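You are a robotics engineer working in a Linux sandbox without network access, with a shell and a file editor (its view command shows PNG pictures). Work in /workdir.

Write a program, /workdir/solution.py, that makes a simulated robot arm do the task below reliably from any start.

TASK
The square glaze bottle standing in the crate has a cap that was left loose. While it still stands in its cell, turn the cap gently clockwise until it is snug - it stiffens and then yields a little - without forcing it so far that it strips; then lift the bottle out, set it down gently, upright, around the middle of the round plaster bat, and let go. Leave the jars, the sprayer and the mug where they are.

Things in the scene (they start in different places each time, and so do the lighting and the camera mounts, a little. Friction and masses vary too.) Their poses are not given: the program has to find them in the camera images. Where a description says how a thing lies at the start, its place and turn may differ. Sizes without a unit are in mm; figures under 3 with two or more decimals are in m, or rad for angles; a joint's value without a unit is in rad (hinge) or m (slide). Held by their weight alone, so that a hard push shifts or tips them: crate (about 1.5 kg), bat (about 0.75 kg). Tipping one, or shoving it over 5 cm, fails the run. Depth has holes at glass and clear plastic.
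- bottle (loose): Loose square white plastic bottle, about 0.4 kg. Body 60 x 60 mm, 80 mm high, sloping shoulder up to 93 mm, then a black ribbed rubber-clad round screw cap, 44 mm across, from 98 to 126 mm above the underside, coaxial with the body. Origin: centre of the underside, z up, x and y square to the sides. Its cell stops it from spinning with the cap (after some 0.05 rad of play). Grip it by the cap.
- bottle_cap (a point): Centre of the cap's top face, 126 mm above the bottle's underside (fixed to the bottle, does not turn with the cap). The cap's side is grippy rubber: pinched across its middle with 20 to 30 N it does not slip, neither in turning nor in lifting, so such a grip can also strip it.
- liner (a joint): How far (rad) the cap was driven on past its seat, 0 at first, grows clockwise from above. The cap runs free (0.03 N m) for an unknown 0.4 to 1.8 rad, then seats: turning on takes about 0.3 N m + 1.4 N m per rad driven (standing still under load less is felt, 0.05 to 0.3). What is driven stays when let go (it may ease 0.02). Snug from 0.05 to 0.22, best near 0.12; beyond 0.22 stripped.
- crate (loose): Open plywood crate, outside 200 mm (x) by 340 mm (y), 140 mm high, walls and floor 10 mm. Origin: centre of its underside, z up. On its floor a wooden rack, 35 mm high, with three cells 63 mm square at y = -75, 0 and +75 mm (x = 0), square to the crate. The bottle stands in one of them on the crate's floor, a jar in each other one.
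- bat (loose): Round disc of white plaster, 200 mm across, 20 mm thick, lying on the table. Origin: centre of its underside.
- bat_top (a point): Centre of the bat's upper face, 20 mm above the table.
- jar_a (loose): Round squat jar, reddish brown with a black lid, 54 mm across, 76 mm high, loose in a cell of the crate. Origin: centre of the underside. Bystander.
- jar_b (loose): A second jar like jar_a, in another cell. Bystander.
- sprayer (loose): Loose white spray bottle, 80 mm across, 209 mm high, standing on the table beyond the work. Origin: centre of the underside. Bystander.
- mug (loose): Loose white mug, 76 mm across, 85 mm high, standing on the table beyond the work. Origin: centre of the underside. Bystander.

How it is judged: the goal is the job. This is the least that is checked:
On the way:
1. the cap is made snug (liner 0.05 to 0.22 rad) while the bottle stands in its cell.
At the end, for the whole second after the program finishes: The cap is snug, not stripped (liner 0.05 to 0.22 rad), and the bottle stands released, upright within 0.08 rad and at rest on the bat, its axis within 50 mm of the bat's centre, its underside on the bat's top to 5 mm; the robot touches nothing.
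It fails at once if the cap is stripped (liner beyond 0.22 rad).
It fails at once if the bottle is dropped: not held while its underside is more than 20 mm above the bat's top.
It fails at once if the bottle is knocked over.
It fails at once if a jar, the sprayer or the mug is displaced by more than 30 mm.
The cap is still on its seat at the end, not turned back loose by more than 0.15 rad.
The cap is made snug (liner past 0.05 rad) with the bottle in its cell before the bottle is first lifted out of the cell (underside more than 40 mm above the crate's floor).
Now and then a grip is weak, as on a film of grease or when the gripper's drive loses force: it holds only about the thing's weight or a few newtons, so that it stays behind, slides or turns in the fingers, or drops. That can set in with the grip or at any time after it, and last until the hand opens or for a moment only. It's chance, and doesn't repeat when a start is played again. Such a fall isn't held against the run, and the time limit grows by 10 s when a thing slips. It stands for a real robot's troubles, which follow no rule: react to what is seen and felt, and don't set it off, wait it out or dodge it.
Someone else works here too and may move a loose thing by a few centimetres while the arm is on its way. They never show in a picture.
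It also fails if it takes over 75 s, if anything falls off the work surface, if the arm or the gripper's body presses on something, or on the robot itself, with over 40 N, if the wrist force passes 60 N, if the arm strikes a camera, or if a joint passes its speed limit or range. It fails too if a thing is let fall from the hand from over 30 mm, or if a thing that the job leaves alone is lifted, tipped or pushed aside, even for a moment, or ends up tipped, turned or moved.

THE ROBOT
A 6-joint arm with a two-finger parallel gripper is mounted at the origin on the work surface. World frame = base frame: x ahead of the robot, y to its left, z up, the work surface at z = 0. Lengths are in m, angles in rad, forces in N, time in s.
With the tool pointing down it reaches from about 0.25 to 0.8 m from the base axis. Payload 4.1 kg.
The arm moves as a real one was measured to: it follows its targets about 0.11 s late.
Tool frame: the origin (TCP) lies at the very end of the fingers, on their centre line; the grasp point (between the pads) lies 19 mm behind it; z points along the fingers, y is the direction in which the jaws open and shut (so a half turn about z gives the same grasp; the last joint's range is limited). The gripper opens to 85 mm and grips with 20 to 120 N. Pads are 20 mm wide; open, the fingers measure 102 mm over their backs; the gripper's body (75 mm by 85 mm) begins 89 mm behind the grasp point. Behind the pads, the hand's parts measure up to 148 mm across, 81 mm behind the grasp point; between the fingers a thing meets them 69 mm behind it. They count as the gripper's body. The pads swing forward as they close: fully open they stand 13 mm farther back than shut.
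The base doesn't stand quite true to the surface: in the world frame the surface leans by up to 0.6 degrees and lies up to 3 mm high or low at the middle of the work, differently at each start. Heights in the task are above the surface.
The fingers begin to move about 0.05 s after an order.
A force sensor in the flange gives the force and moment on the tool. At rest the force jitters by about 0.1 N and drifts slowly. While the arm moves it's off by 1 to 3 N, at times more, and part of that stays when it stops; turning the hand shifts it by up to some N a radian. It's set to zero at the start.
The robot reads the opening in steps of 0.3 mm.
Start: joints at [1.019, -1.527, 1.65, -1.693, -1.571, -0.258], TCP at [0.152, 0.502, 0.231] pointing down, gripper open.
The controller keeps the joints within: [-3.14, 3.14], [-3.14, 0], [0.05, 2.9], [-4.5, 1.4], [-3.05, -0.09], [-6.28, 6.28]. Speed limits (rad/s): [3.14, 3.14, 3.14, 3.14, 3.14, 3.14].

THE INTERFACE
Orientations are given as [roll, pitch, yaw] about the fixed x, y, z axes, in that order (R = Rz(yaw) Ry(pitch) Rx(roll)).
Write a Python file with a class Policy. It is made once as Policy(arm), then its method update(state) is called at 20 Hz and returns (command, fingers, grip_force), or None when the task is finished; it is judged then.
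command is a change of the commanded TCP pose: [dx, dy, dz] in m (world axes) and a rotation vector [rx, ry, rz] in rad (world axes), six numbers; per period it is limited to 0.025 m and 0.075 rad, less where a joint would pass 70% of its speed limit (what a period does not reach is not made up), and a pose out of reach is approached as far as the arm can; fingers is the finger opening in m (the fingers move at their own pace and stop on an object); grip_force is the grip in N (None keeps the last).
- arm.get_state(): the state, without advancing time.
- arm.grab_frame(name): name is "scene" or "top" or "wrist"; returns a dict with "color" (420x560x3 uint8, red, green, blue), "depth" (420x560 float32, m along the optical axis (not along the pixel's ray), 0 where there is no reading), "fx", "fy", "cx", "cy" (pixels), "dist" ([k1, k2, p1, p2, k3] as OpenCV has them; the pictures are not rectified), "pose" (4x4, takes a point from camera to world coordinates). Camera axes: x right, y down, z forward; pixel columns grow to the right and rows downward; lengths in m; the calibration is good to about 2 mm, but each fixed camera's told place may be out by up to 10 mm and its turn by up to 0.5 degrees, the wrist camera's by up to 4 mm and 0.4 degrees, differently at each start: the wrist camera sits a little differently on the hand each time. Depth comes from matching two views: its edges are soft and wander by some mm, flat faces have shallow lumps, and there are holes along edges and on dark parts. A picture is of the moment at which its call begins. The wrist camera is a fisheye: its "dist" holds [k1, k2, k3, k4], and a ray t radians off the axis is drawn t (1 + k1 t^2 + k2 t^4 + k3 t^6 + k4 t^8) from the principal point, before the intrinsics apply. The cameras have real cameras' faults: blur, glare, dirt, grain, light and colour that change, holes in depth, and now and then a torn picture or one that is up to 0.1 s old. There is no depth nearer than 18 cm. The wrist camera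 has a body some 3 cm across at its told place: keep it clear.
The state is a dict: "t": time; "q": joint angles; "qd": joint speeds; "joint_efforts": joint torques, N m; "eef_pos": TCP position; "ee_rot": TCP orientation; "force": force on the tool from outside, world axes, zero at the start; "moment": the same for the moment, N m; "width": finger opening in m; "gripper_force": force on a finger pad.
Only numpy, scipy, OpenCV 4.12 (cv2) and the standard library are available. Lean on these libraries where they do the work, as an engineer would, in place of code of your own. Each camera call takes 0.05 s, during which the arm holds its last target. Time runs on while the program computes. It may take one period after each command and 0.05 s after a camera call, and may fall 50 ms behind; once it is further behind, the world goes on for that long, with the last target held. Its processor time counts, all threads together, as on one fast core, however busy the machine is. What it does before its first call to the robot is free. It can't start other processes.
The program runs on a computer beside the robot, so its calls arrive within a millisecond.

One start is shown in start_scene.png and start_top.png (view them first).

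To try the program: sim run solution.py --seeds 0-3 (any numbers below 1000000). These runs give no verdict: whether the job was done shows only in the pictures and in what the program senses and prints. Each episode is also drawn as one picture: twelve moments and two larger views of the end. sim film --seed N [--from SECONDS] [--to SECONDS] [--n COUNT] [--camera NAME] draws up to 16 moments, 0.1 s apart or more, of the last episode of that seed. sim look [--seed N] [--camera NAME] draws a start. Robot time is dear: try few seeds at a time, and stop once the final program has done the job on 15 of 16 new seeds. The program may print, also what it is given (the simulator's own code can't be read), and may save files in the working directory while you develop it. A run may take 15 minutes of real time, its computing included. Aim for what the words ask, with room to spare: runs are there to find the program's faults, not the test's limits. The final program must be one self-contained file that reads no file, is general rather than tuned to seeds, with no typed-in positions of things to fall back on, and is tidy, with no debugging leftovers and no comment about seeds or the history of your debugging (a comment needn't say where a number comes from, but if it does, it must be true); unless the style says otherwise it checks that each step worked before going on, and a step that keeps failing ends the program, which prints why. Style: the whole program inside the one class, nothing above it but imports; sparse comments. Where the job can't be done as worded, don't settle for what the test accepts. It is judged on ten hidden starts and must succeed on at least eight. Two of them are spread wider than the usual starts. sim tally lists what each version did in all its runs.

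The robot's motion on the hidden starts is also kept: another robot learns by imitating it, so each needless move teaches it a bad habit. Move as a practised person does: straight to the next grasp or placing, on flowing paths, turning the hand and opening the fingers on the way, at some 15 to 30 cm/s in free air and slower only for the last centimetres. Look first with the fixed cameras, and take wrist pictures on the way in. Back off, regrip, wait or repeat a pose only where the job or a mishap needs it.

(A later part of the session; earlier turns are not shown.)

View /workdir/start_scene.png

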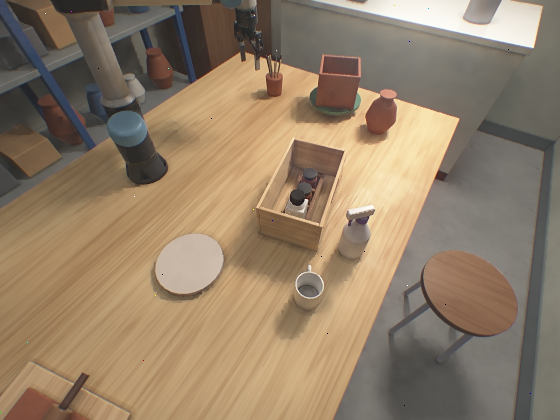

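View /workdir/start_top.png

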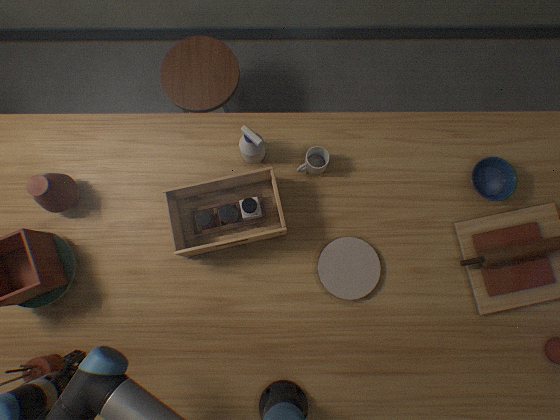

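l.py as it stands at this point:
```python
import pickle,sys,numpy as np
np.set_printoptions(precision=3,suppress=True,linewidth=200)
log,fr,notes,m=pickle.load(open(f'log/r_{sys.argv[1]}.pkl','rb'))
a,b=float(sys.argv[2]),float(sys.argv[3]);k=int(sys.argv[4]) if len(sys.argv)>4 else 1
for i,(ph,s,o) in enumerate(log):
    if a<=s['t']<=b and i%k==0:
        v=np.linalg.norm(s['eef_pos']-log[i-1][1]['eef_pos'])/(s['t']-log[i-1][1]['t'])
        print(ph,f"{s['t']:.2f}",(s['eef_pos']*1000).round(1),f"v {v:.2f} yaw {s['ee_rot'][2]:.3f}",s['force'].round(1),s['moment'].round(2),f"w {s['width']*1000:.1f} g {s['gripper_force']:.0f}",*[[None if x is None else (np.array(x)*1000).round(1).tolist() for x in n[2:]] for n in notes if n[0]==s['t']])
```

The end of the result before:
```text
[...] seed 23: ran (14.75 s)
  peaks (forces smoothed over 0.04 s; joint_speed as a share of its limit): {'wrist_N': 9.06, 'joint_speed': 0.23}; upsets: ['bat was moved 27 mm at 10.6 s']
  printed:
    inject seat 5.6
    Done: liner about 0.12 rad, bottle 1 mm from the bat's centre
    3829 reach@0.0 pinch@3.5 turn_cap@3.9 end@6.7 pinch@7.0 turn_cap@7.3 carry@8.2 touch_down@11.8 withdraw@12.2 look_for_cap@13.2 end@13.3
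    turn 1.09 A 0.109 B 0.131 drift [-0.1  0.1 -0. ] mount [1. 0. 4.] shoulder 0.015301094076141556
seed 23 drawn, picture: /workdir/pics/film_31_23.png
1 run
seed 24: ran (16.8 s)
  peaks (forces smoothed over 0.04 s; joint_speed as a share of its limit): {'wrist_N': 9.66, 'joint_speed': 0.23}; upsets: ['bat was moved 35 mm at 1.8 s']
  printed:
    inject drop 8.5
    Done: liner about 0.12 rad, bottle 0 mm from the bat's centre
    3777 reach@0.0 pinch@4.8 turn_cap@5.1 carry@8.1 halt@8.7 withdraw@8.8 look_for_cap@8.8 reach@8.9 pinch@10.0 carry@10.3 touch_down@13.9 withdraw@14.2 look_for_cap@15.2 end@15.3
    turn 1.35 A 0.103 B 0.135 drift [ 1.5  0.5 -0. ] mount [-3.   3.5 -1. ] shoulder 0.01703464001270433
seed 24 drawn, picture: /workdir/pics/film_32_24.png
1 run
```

```bash
cd /workdir; python3 l.py 3728 11.3 14.4; echo; python3 l.py 3829 2.2 8.4 2; echo;  python3 l.py 3777 8.1 10.4
```

```text
turn_cap 11.30 [ 577.  -159.1  107.8] v 0.00 yaw -2.055 [2.5 3.9 5.1] [0.64 0.06 0.55] w 41.9 g 28
turn_cap 11.35 [ 577.  -159.1  107.8] v 0.00 yaw -2.062 [1.8 3.9 5.3] [0.61 0.09 0.55] w 41.9 g 28
turn_cap 11.40 [ 577.  -159.1  107.8] v 0.00 yaw -2.068 [2.2 3.4 5. ] [0.55 0.04 0.56] w 41.9 g 28
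turn_cap 11.45 [ 577.  -159.1  107.8] v 0.00 yaw -2.073 [1.9 3.7 4.5] [0.54 0.05 0.55] w 41.9 g 28
turn_cap 11.50 [ 577.  -159.1  107.8] v 0.00 yaw -2.074 [2.1 3.5 4.7] [0.51 0.04 0.55] w 41.9 g 28
carry 11.55 [ 577.  -159.1  107.8] v 0.00 yaw -2.071 [2.2 2.9 4.8] [0.48 0.03 0.42] w 41.9 g 28
carry 11.65 [ 577.  -159.   107.8] v 0.00 yaw -2.061 [2.9 2.8 3.9] [ 0.53 -0.06  0.14] w 41.9 g 28
carry 11.70 [ 576.7 -159.1  108. ] v 0.01 yaw -2.059 [ 2.6  0.7 -0.7] [ 0.01 -0.05  0.1 ] w 46.5 g 28
carry 11.75 [ 576.6 -159.1  109.5] v 0.03 yaw -2.058 [ 2.8  0.9 -1.3] [ 0.03 -0.04  0.1 ] w 47.0 g 28
carry 11.80 [ 576.6 -159.1  112.4] v 0.06 yaw -2.057 [ 3.6  0.8 -0.9] [ 0.01 -0.05  0.11] w 47.0 g 28
put_back 11.85 [ 576.6 -159.1  116.8] v 0.09 yaw -2.057 [ 2.5  0.8 -1. ] [ 0.06 -0.04  0.1 ] w 47.0 g 28 [9.7, [615.0, 240.0, 20.0]]
put_back 11.95 [ 577.  -159.3  126.8] v 0.10 yaw -2.057 [1.9 1.2 1.9] [ 0.03 -0.03  0.07] w 47.0 g 28 [19.5, [615.0, 240.0, 20.0]]
put_back 12.05 [ 576.9 -159.2  128.6] v 0.02 yaw -2.057 [ 1.2  0.7 -0.5] [ 0.   -0.04  0.06] w 47.0 g 28 [21.3, [615.0, 240.0, 20.0]]
put_back 12.15 [ 576.8 -159.2  130.8] v 0.02 yaw -2.057 [ 2.8  1.6 -0.4] [ 0.06 -0.05  0.11] w 47.0 g 28 [23.4, [615.0, 240.0, 20.0]]
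put_back 12.25 [ 576.8 -159.2  132.2] v 0.01 yaw -2.057 [ 2.   2.  -0.6] [ 0.06 -0.03  0.11] w 47.0 g 28 [24.8, [615.0, 240.0, 20.0]]
put_back 12.35 [ 576.8 -159.2  132.9] v 0.01 yaw -2.057 [ 1.8  1.6 -0.6] [ 0.06 -0.03  0.09] w 47.0 g 28 [25.6, [615.0, 240.0, 20.0]]
put_back 12.45 [ 576.8 -159.2  133.6] v 0.01 yaw -2.057 [ 2.3  1.  -0.1] [ 0.03 -0.04  0.08] w 47.0 g 28 [26.3, [615.0, 240.0, 20.0]]
put_back 12.55 [ 576.8 -159.2  134.4] v 0.01 yaw -2.057 [ 2.1  0.8 -0.1] [ 0.02 -0.04  0.09] w 47.0 g 28 [27.2, [615.0, 240.0, 20.0]]
put_back 12.65 [ 576.8 -159.2  135.2] v 0.01 yaw -2.057 [2.5 1.  0.4] [-0.01 -0.05  0.09] w 47.0 g 28 [28.0, [615.0, 240.0, 20.0]]
touch_down 12.75 [ 576.8 -159.2  136.1] v 0.01 yaw -2.057 [ 2.4  1.1 -0.4] [ 0.04 -0.04  0.09] w 47.0 g 28 [28.0, [615.0, 240.0, 20.0]]
touch_down 12.85 [ 576.8 -159.2  136.9] v 0.01 yaw -2.057 [ 2.   1.8 -0.1] [ 0.04 -0.02  0.1 ] w 47.0 g 28
touch_down 12.90 [ 576.8 -159.2  136.9] v 0.00 yaw -2.057 [2.1 1.9 0.1] [ 0.05 -0.03  0.08] w 47.0 g 28
touch_down 12.95 [ 576.8 -159.2  136.5] v 0.01 yaw -2.057 [1.8 1.8 0.1] [ 0.05 -0.04  0.08] w 47.0 g 28
touch_down 13.00 [ 576.8 -159.2  136. ] v 0.01 yaw -2.057 [2.  1.6 0.1] [ 0.06 -0.05  0.09] w 47.0 g 28
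touch_down 13.05 [ 576.8 -159.2  135.4] v 0.01 yaw -2.057 [2.  1.4 0. ] [ 0.04 -0.03  0.09] w 47.0 g 28
touch_down 13.10 [ 576.8 -159.2  134.8] v 0.01 yaw -2.057 [2.  1.7 0.2] [ 0.03 -0.05  0.09] w 47.0 g 28
touch_down 13.15 [ 576.8 -159.2  134.2] v 0.01 yaw -2.057 [2.1 1.6 0.2] [ 0.05 -0.02  0.1 ] w 47.0 g 28
touch_down 13.20 [ 576.8 -159.2  133.6] v 0.01 yaw -2.057 [1.7 1.6 0.5] [ 0.01 -0.02  0.08] w 47.0 g 28
end 13.25 [ 576.8 -159.2  133. ] v 0.01 yaw -2.057 [1.8 1.7 0.5] [ 0.01 -0.04  0.07] w 47.0 g 28
end 13.30 [ 576.8 -159.2  132.4] v 0.01 yaw -2.057 [2.5 2.  1.1] [ 0.03 -0.06  0.1 ] w 47.0 g 0
end 13.35 [ 576.7 -159.2  132. ] v 0.01 yaw -2.057 [2.2 1.9 0.6] [ 0.01 -0.06  0.1 ] w 52.9 g 0
end 13.40 [ 576.7 -159.2  131.8] v 0.00 yaw -2.057 [2.5 2.1 0.4] [ 0.02 -0.02  0.11] w 60.4 g 0
end 13.45 [ 576.8 -159.2  131.7] v 0.00 yaw -2.057 [2.1 1.8 0.7] [ 0.02 -0.04  0.11] w 65.8 g 0
end 13.50 [ 576.8 -159.3  131.2] v 0.01 yaw -2.057 [2.6 1.7 0.5] [ 0.02 -0.06  0.11] w 66.0 g 0
end 13.55 [ 576.8 -159.3  129.6] v 0.03 yaw -2.057 [1.6 1.4 1.5] [-0.01 -0.03  0.08] w 66.0 g 0
end 13.60 [ 576.9 -159.4  126.7] v 0.06 yaw -2.057 [2.2 1.4 0.9] [ 0.01 -0.05  0.08] w 66.0 g 0
end 13.65 [ 576.8 -159.5  122.6] v 0.08 yaw -2.057 [2.1 1.1 1.1] [ 0.01 -0.04  0.1 ] w 66.0 g 0
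end 13.70 [ 576.7 -159.6  118.1] v 0.09 yaw -2.057 [2.4 2.3 0.1] [ 0.01 -0.05  0.1 ] w 66.0 g 0
end 13.75 [ 576.5 -159.6  114.3] v 0.08 yaw -2.057 [ 2.1  1.8 -0.2] [ 0.   -0.05  0.09] w 66.0 g 0
end 13.80 [ 576.5 -159.6  111.6] v 0.06 yaw -2.057 [ 1.8  2.3 -0.2] [ 0.02 -0.05  0.09] w 66.0 g 0
end 13.85 [ 576.5 -159.7  109.7] v 0.04 yaw -2.057 [2.  2.3 0.3] [ 0.01 -0.05  0.1 ] w 66.0 g 0
pinch 13.90 [ 576.5 -159.7  108.5] v 0.03 yaw -2.057 [1.9 1.3 0.7] [ 0.01 -0.06  0.09] w 66.0 g 0
pinch 13.95 [ 576.4 -159.7  107.8] v 0.01 yaw -2.057 [2.1 1.8 1. ] [ 0.02 -0.05  0.08] w 66.0 g 0
pinch 14.00 [ 576.5 -159.8  107.5] v 0.01 yaw -2.057 [1.8 1.5 0.7] [ 0.   -0.04  0.08] w 66.0 g 0
pinch 14.05 [ 576.5 -159.8  107.4] v 0.00 yaw -2.057 [1.8 1.6 0.5] [ 0.02 -0.04  0.09] w 60.1 g 0
pinch 14.10 [ 576.5 -159.8  107.4] v 0.00 yaw -2.057 [1.9 1.5 0.6] [ 0.01 -0.03  0.07] w 52.7 g 0
pinch 14.15 [ 576.5 -159.8  107.4] v 0.00 yaw -2.057 [1.9 1.9 0.4] [ 0.03 -0.04  0.07] w 45.0 g 0
pinch 14.20 [ 576.6 -159.8  107.7] v 0.01 yaw -2.057 [0.5 2.1 3.3] [0.21 0.47 0.12] w 41.9 g 28
carry 14.25 [ 576.5 -159.8  107.7] v 0.00 yaw -2.057 [0.2 2.3 4.6] [0.27 0.53 0.12] w 41.9 g 28
carry 14.35 [ 576.5 -159.8  107.7] v 0.00 yaw -2.057 [0.6 1.8 3.2] [0.19 0.42 0.12] w 41.9 g 28
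carry 14.40 [ 576.4 -159.7  108. ] v 0.01 yaw -2.057 [ 2.2  1.1 -4.7] [-0.04 -0.1   0.09] w 41.9 g 29

reach 2.35 [600.8 276.8 231.1] v 0.22 yaw 1.277 [-0.5 -0.9 -0.6] [-0.22 -0.09  0.01] w 85.1 g 0 [[642.8, 273.5, 136.2]]
reach 2.55 [625.5 273.7 225.2] v 0.12 yaw 1.277 [-0.5 -0.4  1.3] [-0.06  0.04 -0.  ] w 85.1 g 0 [[643.1, 273.7, 136.0]]
reach 2.75 [638.9 274.5 196.1] v 0.18 yaw 1.277 [0.1 0.  2.3] [-0.01  0.05 -0.01] w 85.1 g 0 [[643.1, 274.2, 135.9]]
reach 2.95 [642.9 273.5 154. ] v 0.21 yaw 1.277 [ 0.   0.9 -0. ] [-0.02  0.07 -0.06] w 85.1 g 0 [[643.3, 273.9, 136.2]]
reach 3.10 [643.1 273.8 130.9] v 0.13 yaw 1.277 [0.1 0.1 0.9] [ 0.02 -0.   -0.01] w 66.3 g 0
reach 3.20 [643.  273.9 120.4] v 0.09 yaw 1.277 [-0.4  0.9 -0.3] [ 0.01  0.01 -0.03] w 66.0 g 0
reach 3.30 [643.1 273.9 114.5] v 0.05 yaw 1.277 [-0.3 -0.1  0.3] [ 0.    0.03 -0.  ] w 66.0 g 0
reach 3.40 [643.2 273.9 111.1] v 0.03 yaw 1.277 [-0.3  1.   0.5] [-0.01  0.03 -0.01] w 66.0 g 0
pinch 3.50 [643.2 273.9 109. ] v 0.02 yaw 1.277 [-0.1  1.   0.6] [-0.    0.04 -0.02] w 66.0 g 0
pinch 3.60 [643.2 273.9 108.2] v 0.01 yaw 1.277 [-1.   0.7  0.6] [ 0.02  0.02 -0.02] w 66.0 g 0
pinch 3.70 [643.2 273.9 108.1] v 0.00 yaw 1.277 [-1.1  0.6  0.6] [-0.    0.04 -0.  ] w 52.7 g 0
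pinch 3.80 [643.3 274.  108.5] v 0.01 yaw 1.277 [-2.9  0.2  3.3] [-0.14  0.75 -0.  ] w 42.1 g 28
turn_cap 3.90 [643.2 274.  108.4] v 0.00 yaw 1.277 [-3.  -0.   4.6] [-0.08  0.78  0.05] w 42.1 g 28
turn_cap 4.00 [643.2 274.  108.4] v 0.00 yaw 1.261 [-3.   0.6  4.5] [-0.08  0.73  0.  ] w 42.1 g 28
turn_cap 4.10 [643.1 274.  108.4] v 0.00 yaw 1.216 [-2.5  0.5  4.8] [-0.05  0.68  0.01] w 42.1 g 28
turn_cap 4.20 [643.1 274.  108.4] v 0.00 yaw 1.159 [-1.9  0.   4.1] [-0.03  0.62  0.04] w 42.1 g 28
turn_cap 4.30 [643.  274.  108.4] v 0.00 yaw 1.100 [-1.9 -0.3  4. ] [0.   0.55 0.03] w 42.1 g 28
turn_cap 4.40 [643.  274.1 108.4] v 0.00 yaw 1.040 [-2.3 -0.8  4.5] [0.04 0.55 0.07] w 42.1 g 28
turn_cap 4.50 [643.  274.1 108.4] v 0.00 yaw 0.980 [-1.6 -0.2  4.7] [0.06 0.52 0.03] w 42.1 g 28
turn_cap 4.60 [642.9 274.1 108.4] v 0.00 yaw 0.920 [-0.9 -0.2  5.2] [0.11 0.53 0.03] w 42.1 g 28
turn_cap 4.70 [642.9 274.1 108.4] v 0.00 yaw 0.860 [-1.9 -1.3  4.7] [0.15 0.46 0.07] w 42.1 g 28
turn_cap 4.80 [642.9 274.1 108.4] v 0.00 yaw 0.800 [-1.6 -0.6  4.3] [0.17 0.43 0.07] w 42.1 g 28
turn_cap 4.90 [642.8 274.2 108.4] v 0.00 yaw 0.740 [-2.  -1.7  5. ] [0.22 0.41 0.1 ] w 42.1 g 28
turn_cap 5.00 [642.8 274.2 108.4] v 0.00 yaw 0.680 [-1.7 -0.9  4.5] [0.23 0.37 0.09] w 42.1 g 28
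turn_cap 5.10 [642.8 274.2 108.4] v 0.00 yaw 0.621 [-1.7 -1.   5.1] [0.28 0.34 0.09] w 42.1 g 28
turn_cap 5.20 [642.8 274.2 108.4] v 0.00 yaw 0.582 [-1.5 -1.5  4.4] [0.31 0.34 0.11] w 42.1 g 28
turn_cap 5.30 [642.8 274.2 108.4] v 0.00 yaw 0.535 [ 0.3 -1.7  3.4] [ 0.26 -0.39  0.16] w 42.1 g 28
turn_cap 5.40 [643.2 273.8 108.4] v 0.00 yaw 0.488 [ 1.7 -4.6  3. ] [-0.35 -0.89  0.41] w 42.1 g 28
turn_cap 5.50 [643.3 273.8 108.4] v 0.00 yaw 0.465 [ 2.4 -3.7  3.2] [-0.14 -1.06  0.43] w 42.1 g 28
turn_cap 5.60 [643.5 273.9 108.4] v 0.00 yaw 0.449 [ 2.8 -2.6  3.3] [-0.03 -1.18  0.42] w 42.1 g 28
turn_cap 5.70 [643.2 273.9 108. ] v 0.01 yaw 0.435 [-1.2 -3.  -0.4] [0.   0.05 0.04] w 46.5 g 28
turn_cap 5.80 [643.1 273.9 107.6] v 0.00 yaw 0.421 [-0.8 -2.9  0.1] [0.02 0.01 0.05] w 47.0 g 28
turn_cap 5.90 [643.1 273.9 107.5] v 0.00 yaw 0.407 [-0.9 -2.5 -0.2] [0.   0.   0.07] w 47.0 g 28
turn_cap 6.00 [643.1 273.9 107.3] v 0.00 yaw 0.393 [-0.9 -3.3  0.4] [0.03 0.   0.08] w 47.0 g 28
turn_cap 6.10 [643.1 273.9 107.1] v 0.00 yaw 0.379 [-1.8 -4.3  0.6] [ 0.03 -0.01  0.1 ] w 47.0 g 28
turn_cap 6.20 [643.1 273.9 106.9] v 0.00 yaw 0.365 [-1.2 -4.1  0.3] [ 0.02 -0.01  0.09] w 47.0 g 28
turn_cap 6.30 [643.1 273.9 106.7] v 0.00 yaw 0.351 [-1.  -3.7  0.2] [0.04 0.   0.04] w 47.0 g 28
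turn_cap 6.40 [643.1 273.9 106.6] v 0.00 yaw 0.337 [-0.6 -4.9  0.5] [0.03 0.   0.07] w 47.0 g 28
turn_cap 6.50 [643.1 273.9 106.4] v 0.00 yaw 0.323 [-0.7 -4.3  0.4] [0.04 0.01 0.05] w 47.0 g 28
turn_cap 6.60 [643.1 273.9 106.2] v 0.00 yaw 0.309 [-1.2 -4.9  0.3] [ 0.04 -0.01  0.08] w 47.0 g 28
end 6.70 [643.1 273.9 106.1] v 0.00 yaw 0.295 [-1.1 -4.5  0.5] [ 0.03 -0.01  0.08] w 47.0 g 28
end 6.80 [643.1 273.9 106.1] v 0.00 yaw 0.284 [-1.8 -4.9  0.1] [0.02 0.01 0.09] w 52.9 g 0
end 6.90 [643.1 273.9 106.1] v 0.00 yaw 0.281 [-1.5 -4.8 -0.4] [ 0.02 -0.01  0.1 ] w 65.8 g 0
pinch 7.00 [643.1 273.9 107.3] v 0.01 yaw 0.280 [-1.3 -4.3 -0.4] [-0.01  0.01  0.07] w 66.0 g 0
pinch 7.10 [643.2 274.  108. ] v 0.00 yaw 0.280 [-1.2 -4.7 -0.2] [0.02 0.   0.07] w 66.0 g 0
pinch 7.20 [643.2 274.  108.1] v 0.00 yaw 0.280 [-1.  -4.4 -0.6] [0.   0.01 0.08] w 52.7 g 0
pinch 7.30 [643.4 274.  108.5] v 0.01 yaw 0.280 [-2.4 -4.9  2. ] [-0.12  0.48  0.06] w 42.1 g 28
turn_cap 7.40 [643.3 274.  108.4] v 0.00 yaw 0.280 [-2.4 -4.3  3.5] [-0.03  0.48  0.09] w 42.1 g 28
turn_cap 7.50 [643.2 274.  108.4] v 0.00 yaw 0.272 [-2.3 -4.7  3.3] [-0.02  0.41  0.28] w 42.1 g 28
turn_cap 7.60 [643.2 274.  108.4] v 0.00 yaw 0.260 [-2.8 -4.6  3.5] [-0.08  0.45  0.46] w 42.1 g 28
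turn_cap 7.70 [643.2 274.1 108.4] v 0.00 yaw 0.246 [-2.2 -4.   4.5] [-0.02  0.41  0.46] w 42.1 g 28
turn_cap 7.80 [643.2 274.1 108.4] v 0.00 yaw 0.232 [-2.3 -4.5  3.5] [0.01 0.34 0.46] w 42.1 g 28
turn_cap 7.90 [643.2 274.1 108.4] v 0.00 yaw 0.218 [-2.6 -3.9  4.2] [0.07 0.3  0.51] w 42.1 g 28
turn_cap 8.00 [643.2 274.1 108.4] v 0.00 yaw 0.204 [-2.5 -4.   3.8] [0.12 0.27 0.54] w 42.1 g 28
turn_cap 8.10 [643.1 274.1 108.4] v 0.00 yaw 0.193 [-2.4 -3.9  3.2] [0.12 0.23 0.54] w 42.1 g 28
carry 8.20 [643.1 274.1 108.4] v 0.00 yaw 0.194 [-2.5 -3.8  3.6] [0.11 0.25 0.4 ] w 42.1 g 28
carry 8.35 [643.  274.  108.7] v 0.01 yaw 0.207 [-0.9 -4.4 -4.4] [ 0.03 -0.21  0.1 ] w 41.9 g 29

carry 8.10 [ 618.5 -314.1  105.9] v 0.00 yaw -0.068 [3.7 3.2 5.3] [ 0.63 -0.68  0.27] w 41.9 g 29
carry 8.20 [ 618.6 -314.1  105.9] v 0.00 yaw -0.058 [3.9 3.  4.2] [ 0.56 -0.74  0.01] w 41.9 g 29
carry 8.25 [ 618.4 -314.   106.2] v 0.01 yaw -0.056 [ 2.4  2.1 -1.6] [ 0.36 -0.48 -0.  ] w 41.9 g 29
carry 8.30 [ 617.9 -313.8  107.1] v 0.02 yaw -0.055 [ 1.8  2.2 -7. ] [ 0.19 -0.42  0.03] w 41.9 g 29
carry 8.35 [ 617.8 -313.7  109.6] v 0.05 yaw -0.054 [ 2.2  2.2 -7.2] [ 0.1  -0.47 -0.01] w 41.9 g 29
carry 8.40 [ 617.7 -313.8  113.9] v 0.09 yaw -0.054 [ 2.3  1.7 -7.1] [ 0.1  -0.41 -0.  ] w 41.9 g 29 [0.0, [430.0, 135.0, 20.0]]
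carry 8.50 [ 618.  -313.9  124.6] v 0.11 yaw -0.054 [ 1.8  3.  -8.8] [ 0.19 -0.31 -0.04] w 41.9 g 29
carry 8.55 [ 617.5 -313.6  132.8] v 0.16 yaw -0.054 [  1.4   1.8 -10. ] [-0.06 -0.32 -0.03] w 41.9 g 28
carry 8.60 [ 617.8 -314.   145.6] v 0.26 yaw -0.054 [ 1.4  2.1 -1.3] [-0.   -0.04 -0.06] w 47.8 g 28
halt 8.65 [ 618.1 -314.2  159.3] v 0.27 yaw -0.054 [ 1.   3.5 -0.2] [ 0.01 -0.03 -0.07] w 55.3 g 28
halt 8.70 [ 618.2 -314.1  172.6] v 0.27 yaw -0.054 [1.7 1.9 0.4] [ 0.   -0.02 -0.06] w 59.9 g 28
withdraw 8.75 [ 618.2 -314.   183.9] v 0.23 yaw -0.054 [2.3 2.  1.9] [ 0.01 -0.01 -0.07] w 59.9 g 28
withdraw 8.80 [ 618.2 -313.8  191.4] v 0.15 yaw -0.054 [1.6 1.7 1.3] [ 0.02 -0.01 -0.05] w 59.9 g 0
look_for_cap 8.85 [ 618.  -313.6  195.1] v 0.07 yaw -0.054 [1.6 1.6 1.1] [ 0.04 -0.   -0.06] w 66.0 g 0 [[617.7, -312.9, 133.4]]
reach 8.95 [ 617.7 -313.3  196.9] v 0.02 yaw -0.054 [1.  1.8 0.3] [ 0.01  0.02 -0.06] w 81.0 g 0 [[618.2, -312.9, 133.5]]
reach 9.05 [ 617.7 -313.2  197.1] v 0.00 yaw -0.054 [1.4 1.8 0.6] [ 0.02  0.02 -0.06] w 85.1 g 0 [[618.0, -312.9, 133.6]]
reach 9.15 [ 617.9 -313.1  195.9] v 0.01 yaw -0.054 [1.2 1.8 1.5] [ 0.02  0.02 -0.05] w 85.1 g 0 [[618.2, -312.8, 133.5]]
reach 9.25 [ 618.  -313.1  189.1] v 0.07 yaw -0.054 [1.2 2.1 0.7] [ 0.03  0.01 -0.08] w 85.1 g 0 [[618.1, -312.7, 133.4]]
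reach 9.35 [ 618.1 -313.   176. ] v 0.13 yaw -0.054 [0.4 1.9 2.3] [ 0.05  0.07 -0.05] w 85.1 g 0 [[618.1, -312.4, 133.4]]
reach 9.45 [ 618.1 -312.8  157. ] v 0.19 yaw -0.054 [0.8 1.8 0.2] [ 0.04  0.07 -0.06] w 85.1 g 0 [[618.2, -312.6, 133.5]]
reach 9.55 [ 618.  -312.7  139.3] v 0.18 yaw -0.054 [ 1.3  2.1 -0.1] [ 0.05  0.05 -0.06] w 85.1 g 0
reach 9.60 [ 618.2 -312.8  132.2] v 0.14 yaw -0.054 [1.4 2.2 0.1] [-0.01 -0.04 -0.06] w 79.2 g 0
reach 9.65 [ 618.1 -312.7  125.2] v 0.14 yaw -0.054 [ 1.4  1.2 -0.6] [ 0.02  0.01 -0.06] w 71.7 g 0
reach 9.70 [ 618.  -312.6  119.9] v 0.11 yaw -0.054 [ 0.4  1.5 -0.2] [ 0.02  0.01 -0.05] w 66.3 g 0
reach 9.75 [ 618.  -312.6  116. ] v 0.08 yaw -0.054 [0.3 1.9 0.2] [ 0.03  0.02 -0.06] w 66.0 g 0
reach 9.80 [ 618.1 -312.6  113.2] v 0.06 yaw -0.054 [0.8 1.8 0.1] [ 0.01  0.01 -0.08] w 66.0 g 0
reach 9.85 [ 618.1 -312.6  111. ] v 0.04 yaw -0.054 [1.  1.8 0. ] [ 0.02  0.   -0.07] w 66.0 g 0
reach 9.90 [ 618.1 -312.6  109.3] v 0.03 yaw -0.054 [ 1.6  2.2 -0.3] [ 0.04  0.01 -0.07] w 66.0 g 0
reach 9.95 [ 618.1 -312.6  107.9] v 0.03 yaw -0.054 [1.1 1.9 0.9] [ 0.03  0.04 -0.08] w 66.0 g 0
pinch 10.00 [ 618.1 -312.6  106.9] v 0.02 yaw -0.054 [ 2.1  2.6 -0. ] [ 0.02 -0.   -0.07] w 66.0 g 0
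pinch 10.05 [ 618.1 -312.6  106.1] v 0.02 yaw -0.054 [1.6 2.2 0.3] [ 0.01  0.02 -0.06] w 66.0 g 0
pinch 10.10 [ 618.1 -312.6  105.7] v 0.01 yaw -0.054 [1.1 1.1 0.5] [ 0.01  0.03 -0.03] w 66.0 g 0
pinch 10.15 [ 618.1 -312.6  105.5] v 0.00 yaw -0.054 [1.  1.2 0.4] [ 0.01  0.01 -0.04] w 60.1 g 0
pinch 10.20 [ 618.1 -312.6  105.5] v 0.00 yaw -0.054 [1.  1.3 0.3] [ 0.01  0.01 -0.03] w 52.7 g 0
pinch 10.25 [ 618.1 -312.6  105.5] v 0.00 yaw -0.054 [1.2 1.2 0.6] [ 0.01  0.02 -0.03] w 45.0 g 0
pinch 10.30 [ 618.3 -312.8  105.8] v 0.01 yaw -0.054 [-0.6  2.3  2.6] [ 0.14  0.49 -0.05] w 41.9 g 28
carry 10.35 [ 618.2 -312.8  105.8] v 0.00 yaw -0.054 [-0.3  1.7  3.8] [ 0.06  0.41 -0.07] w 41.9 g 28
```

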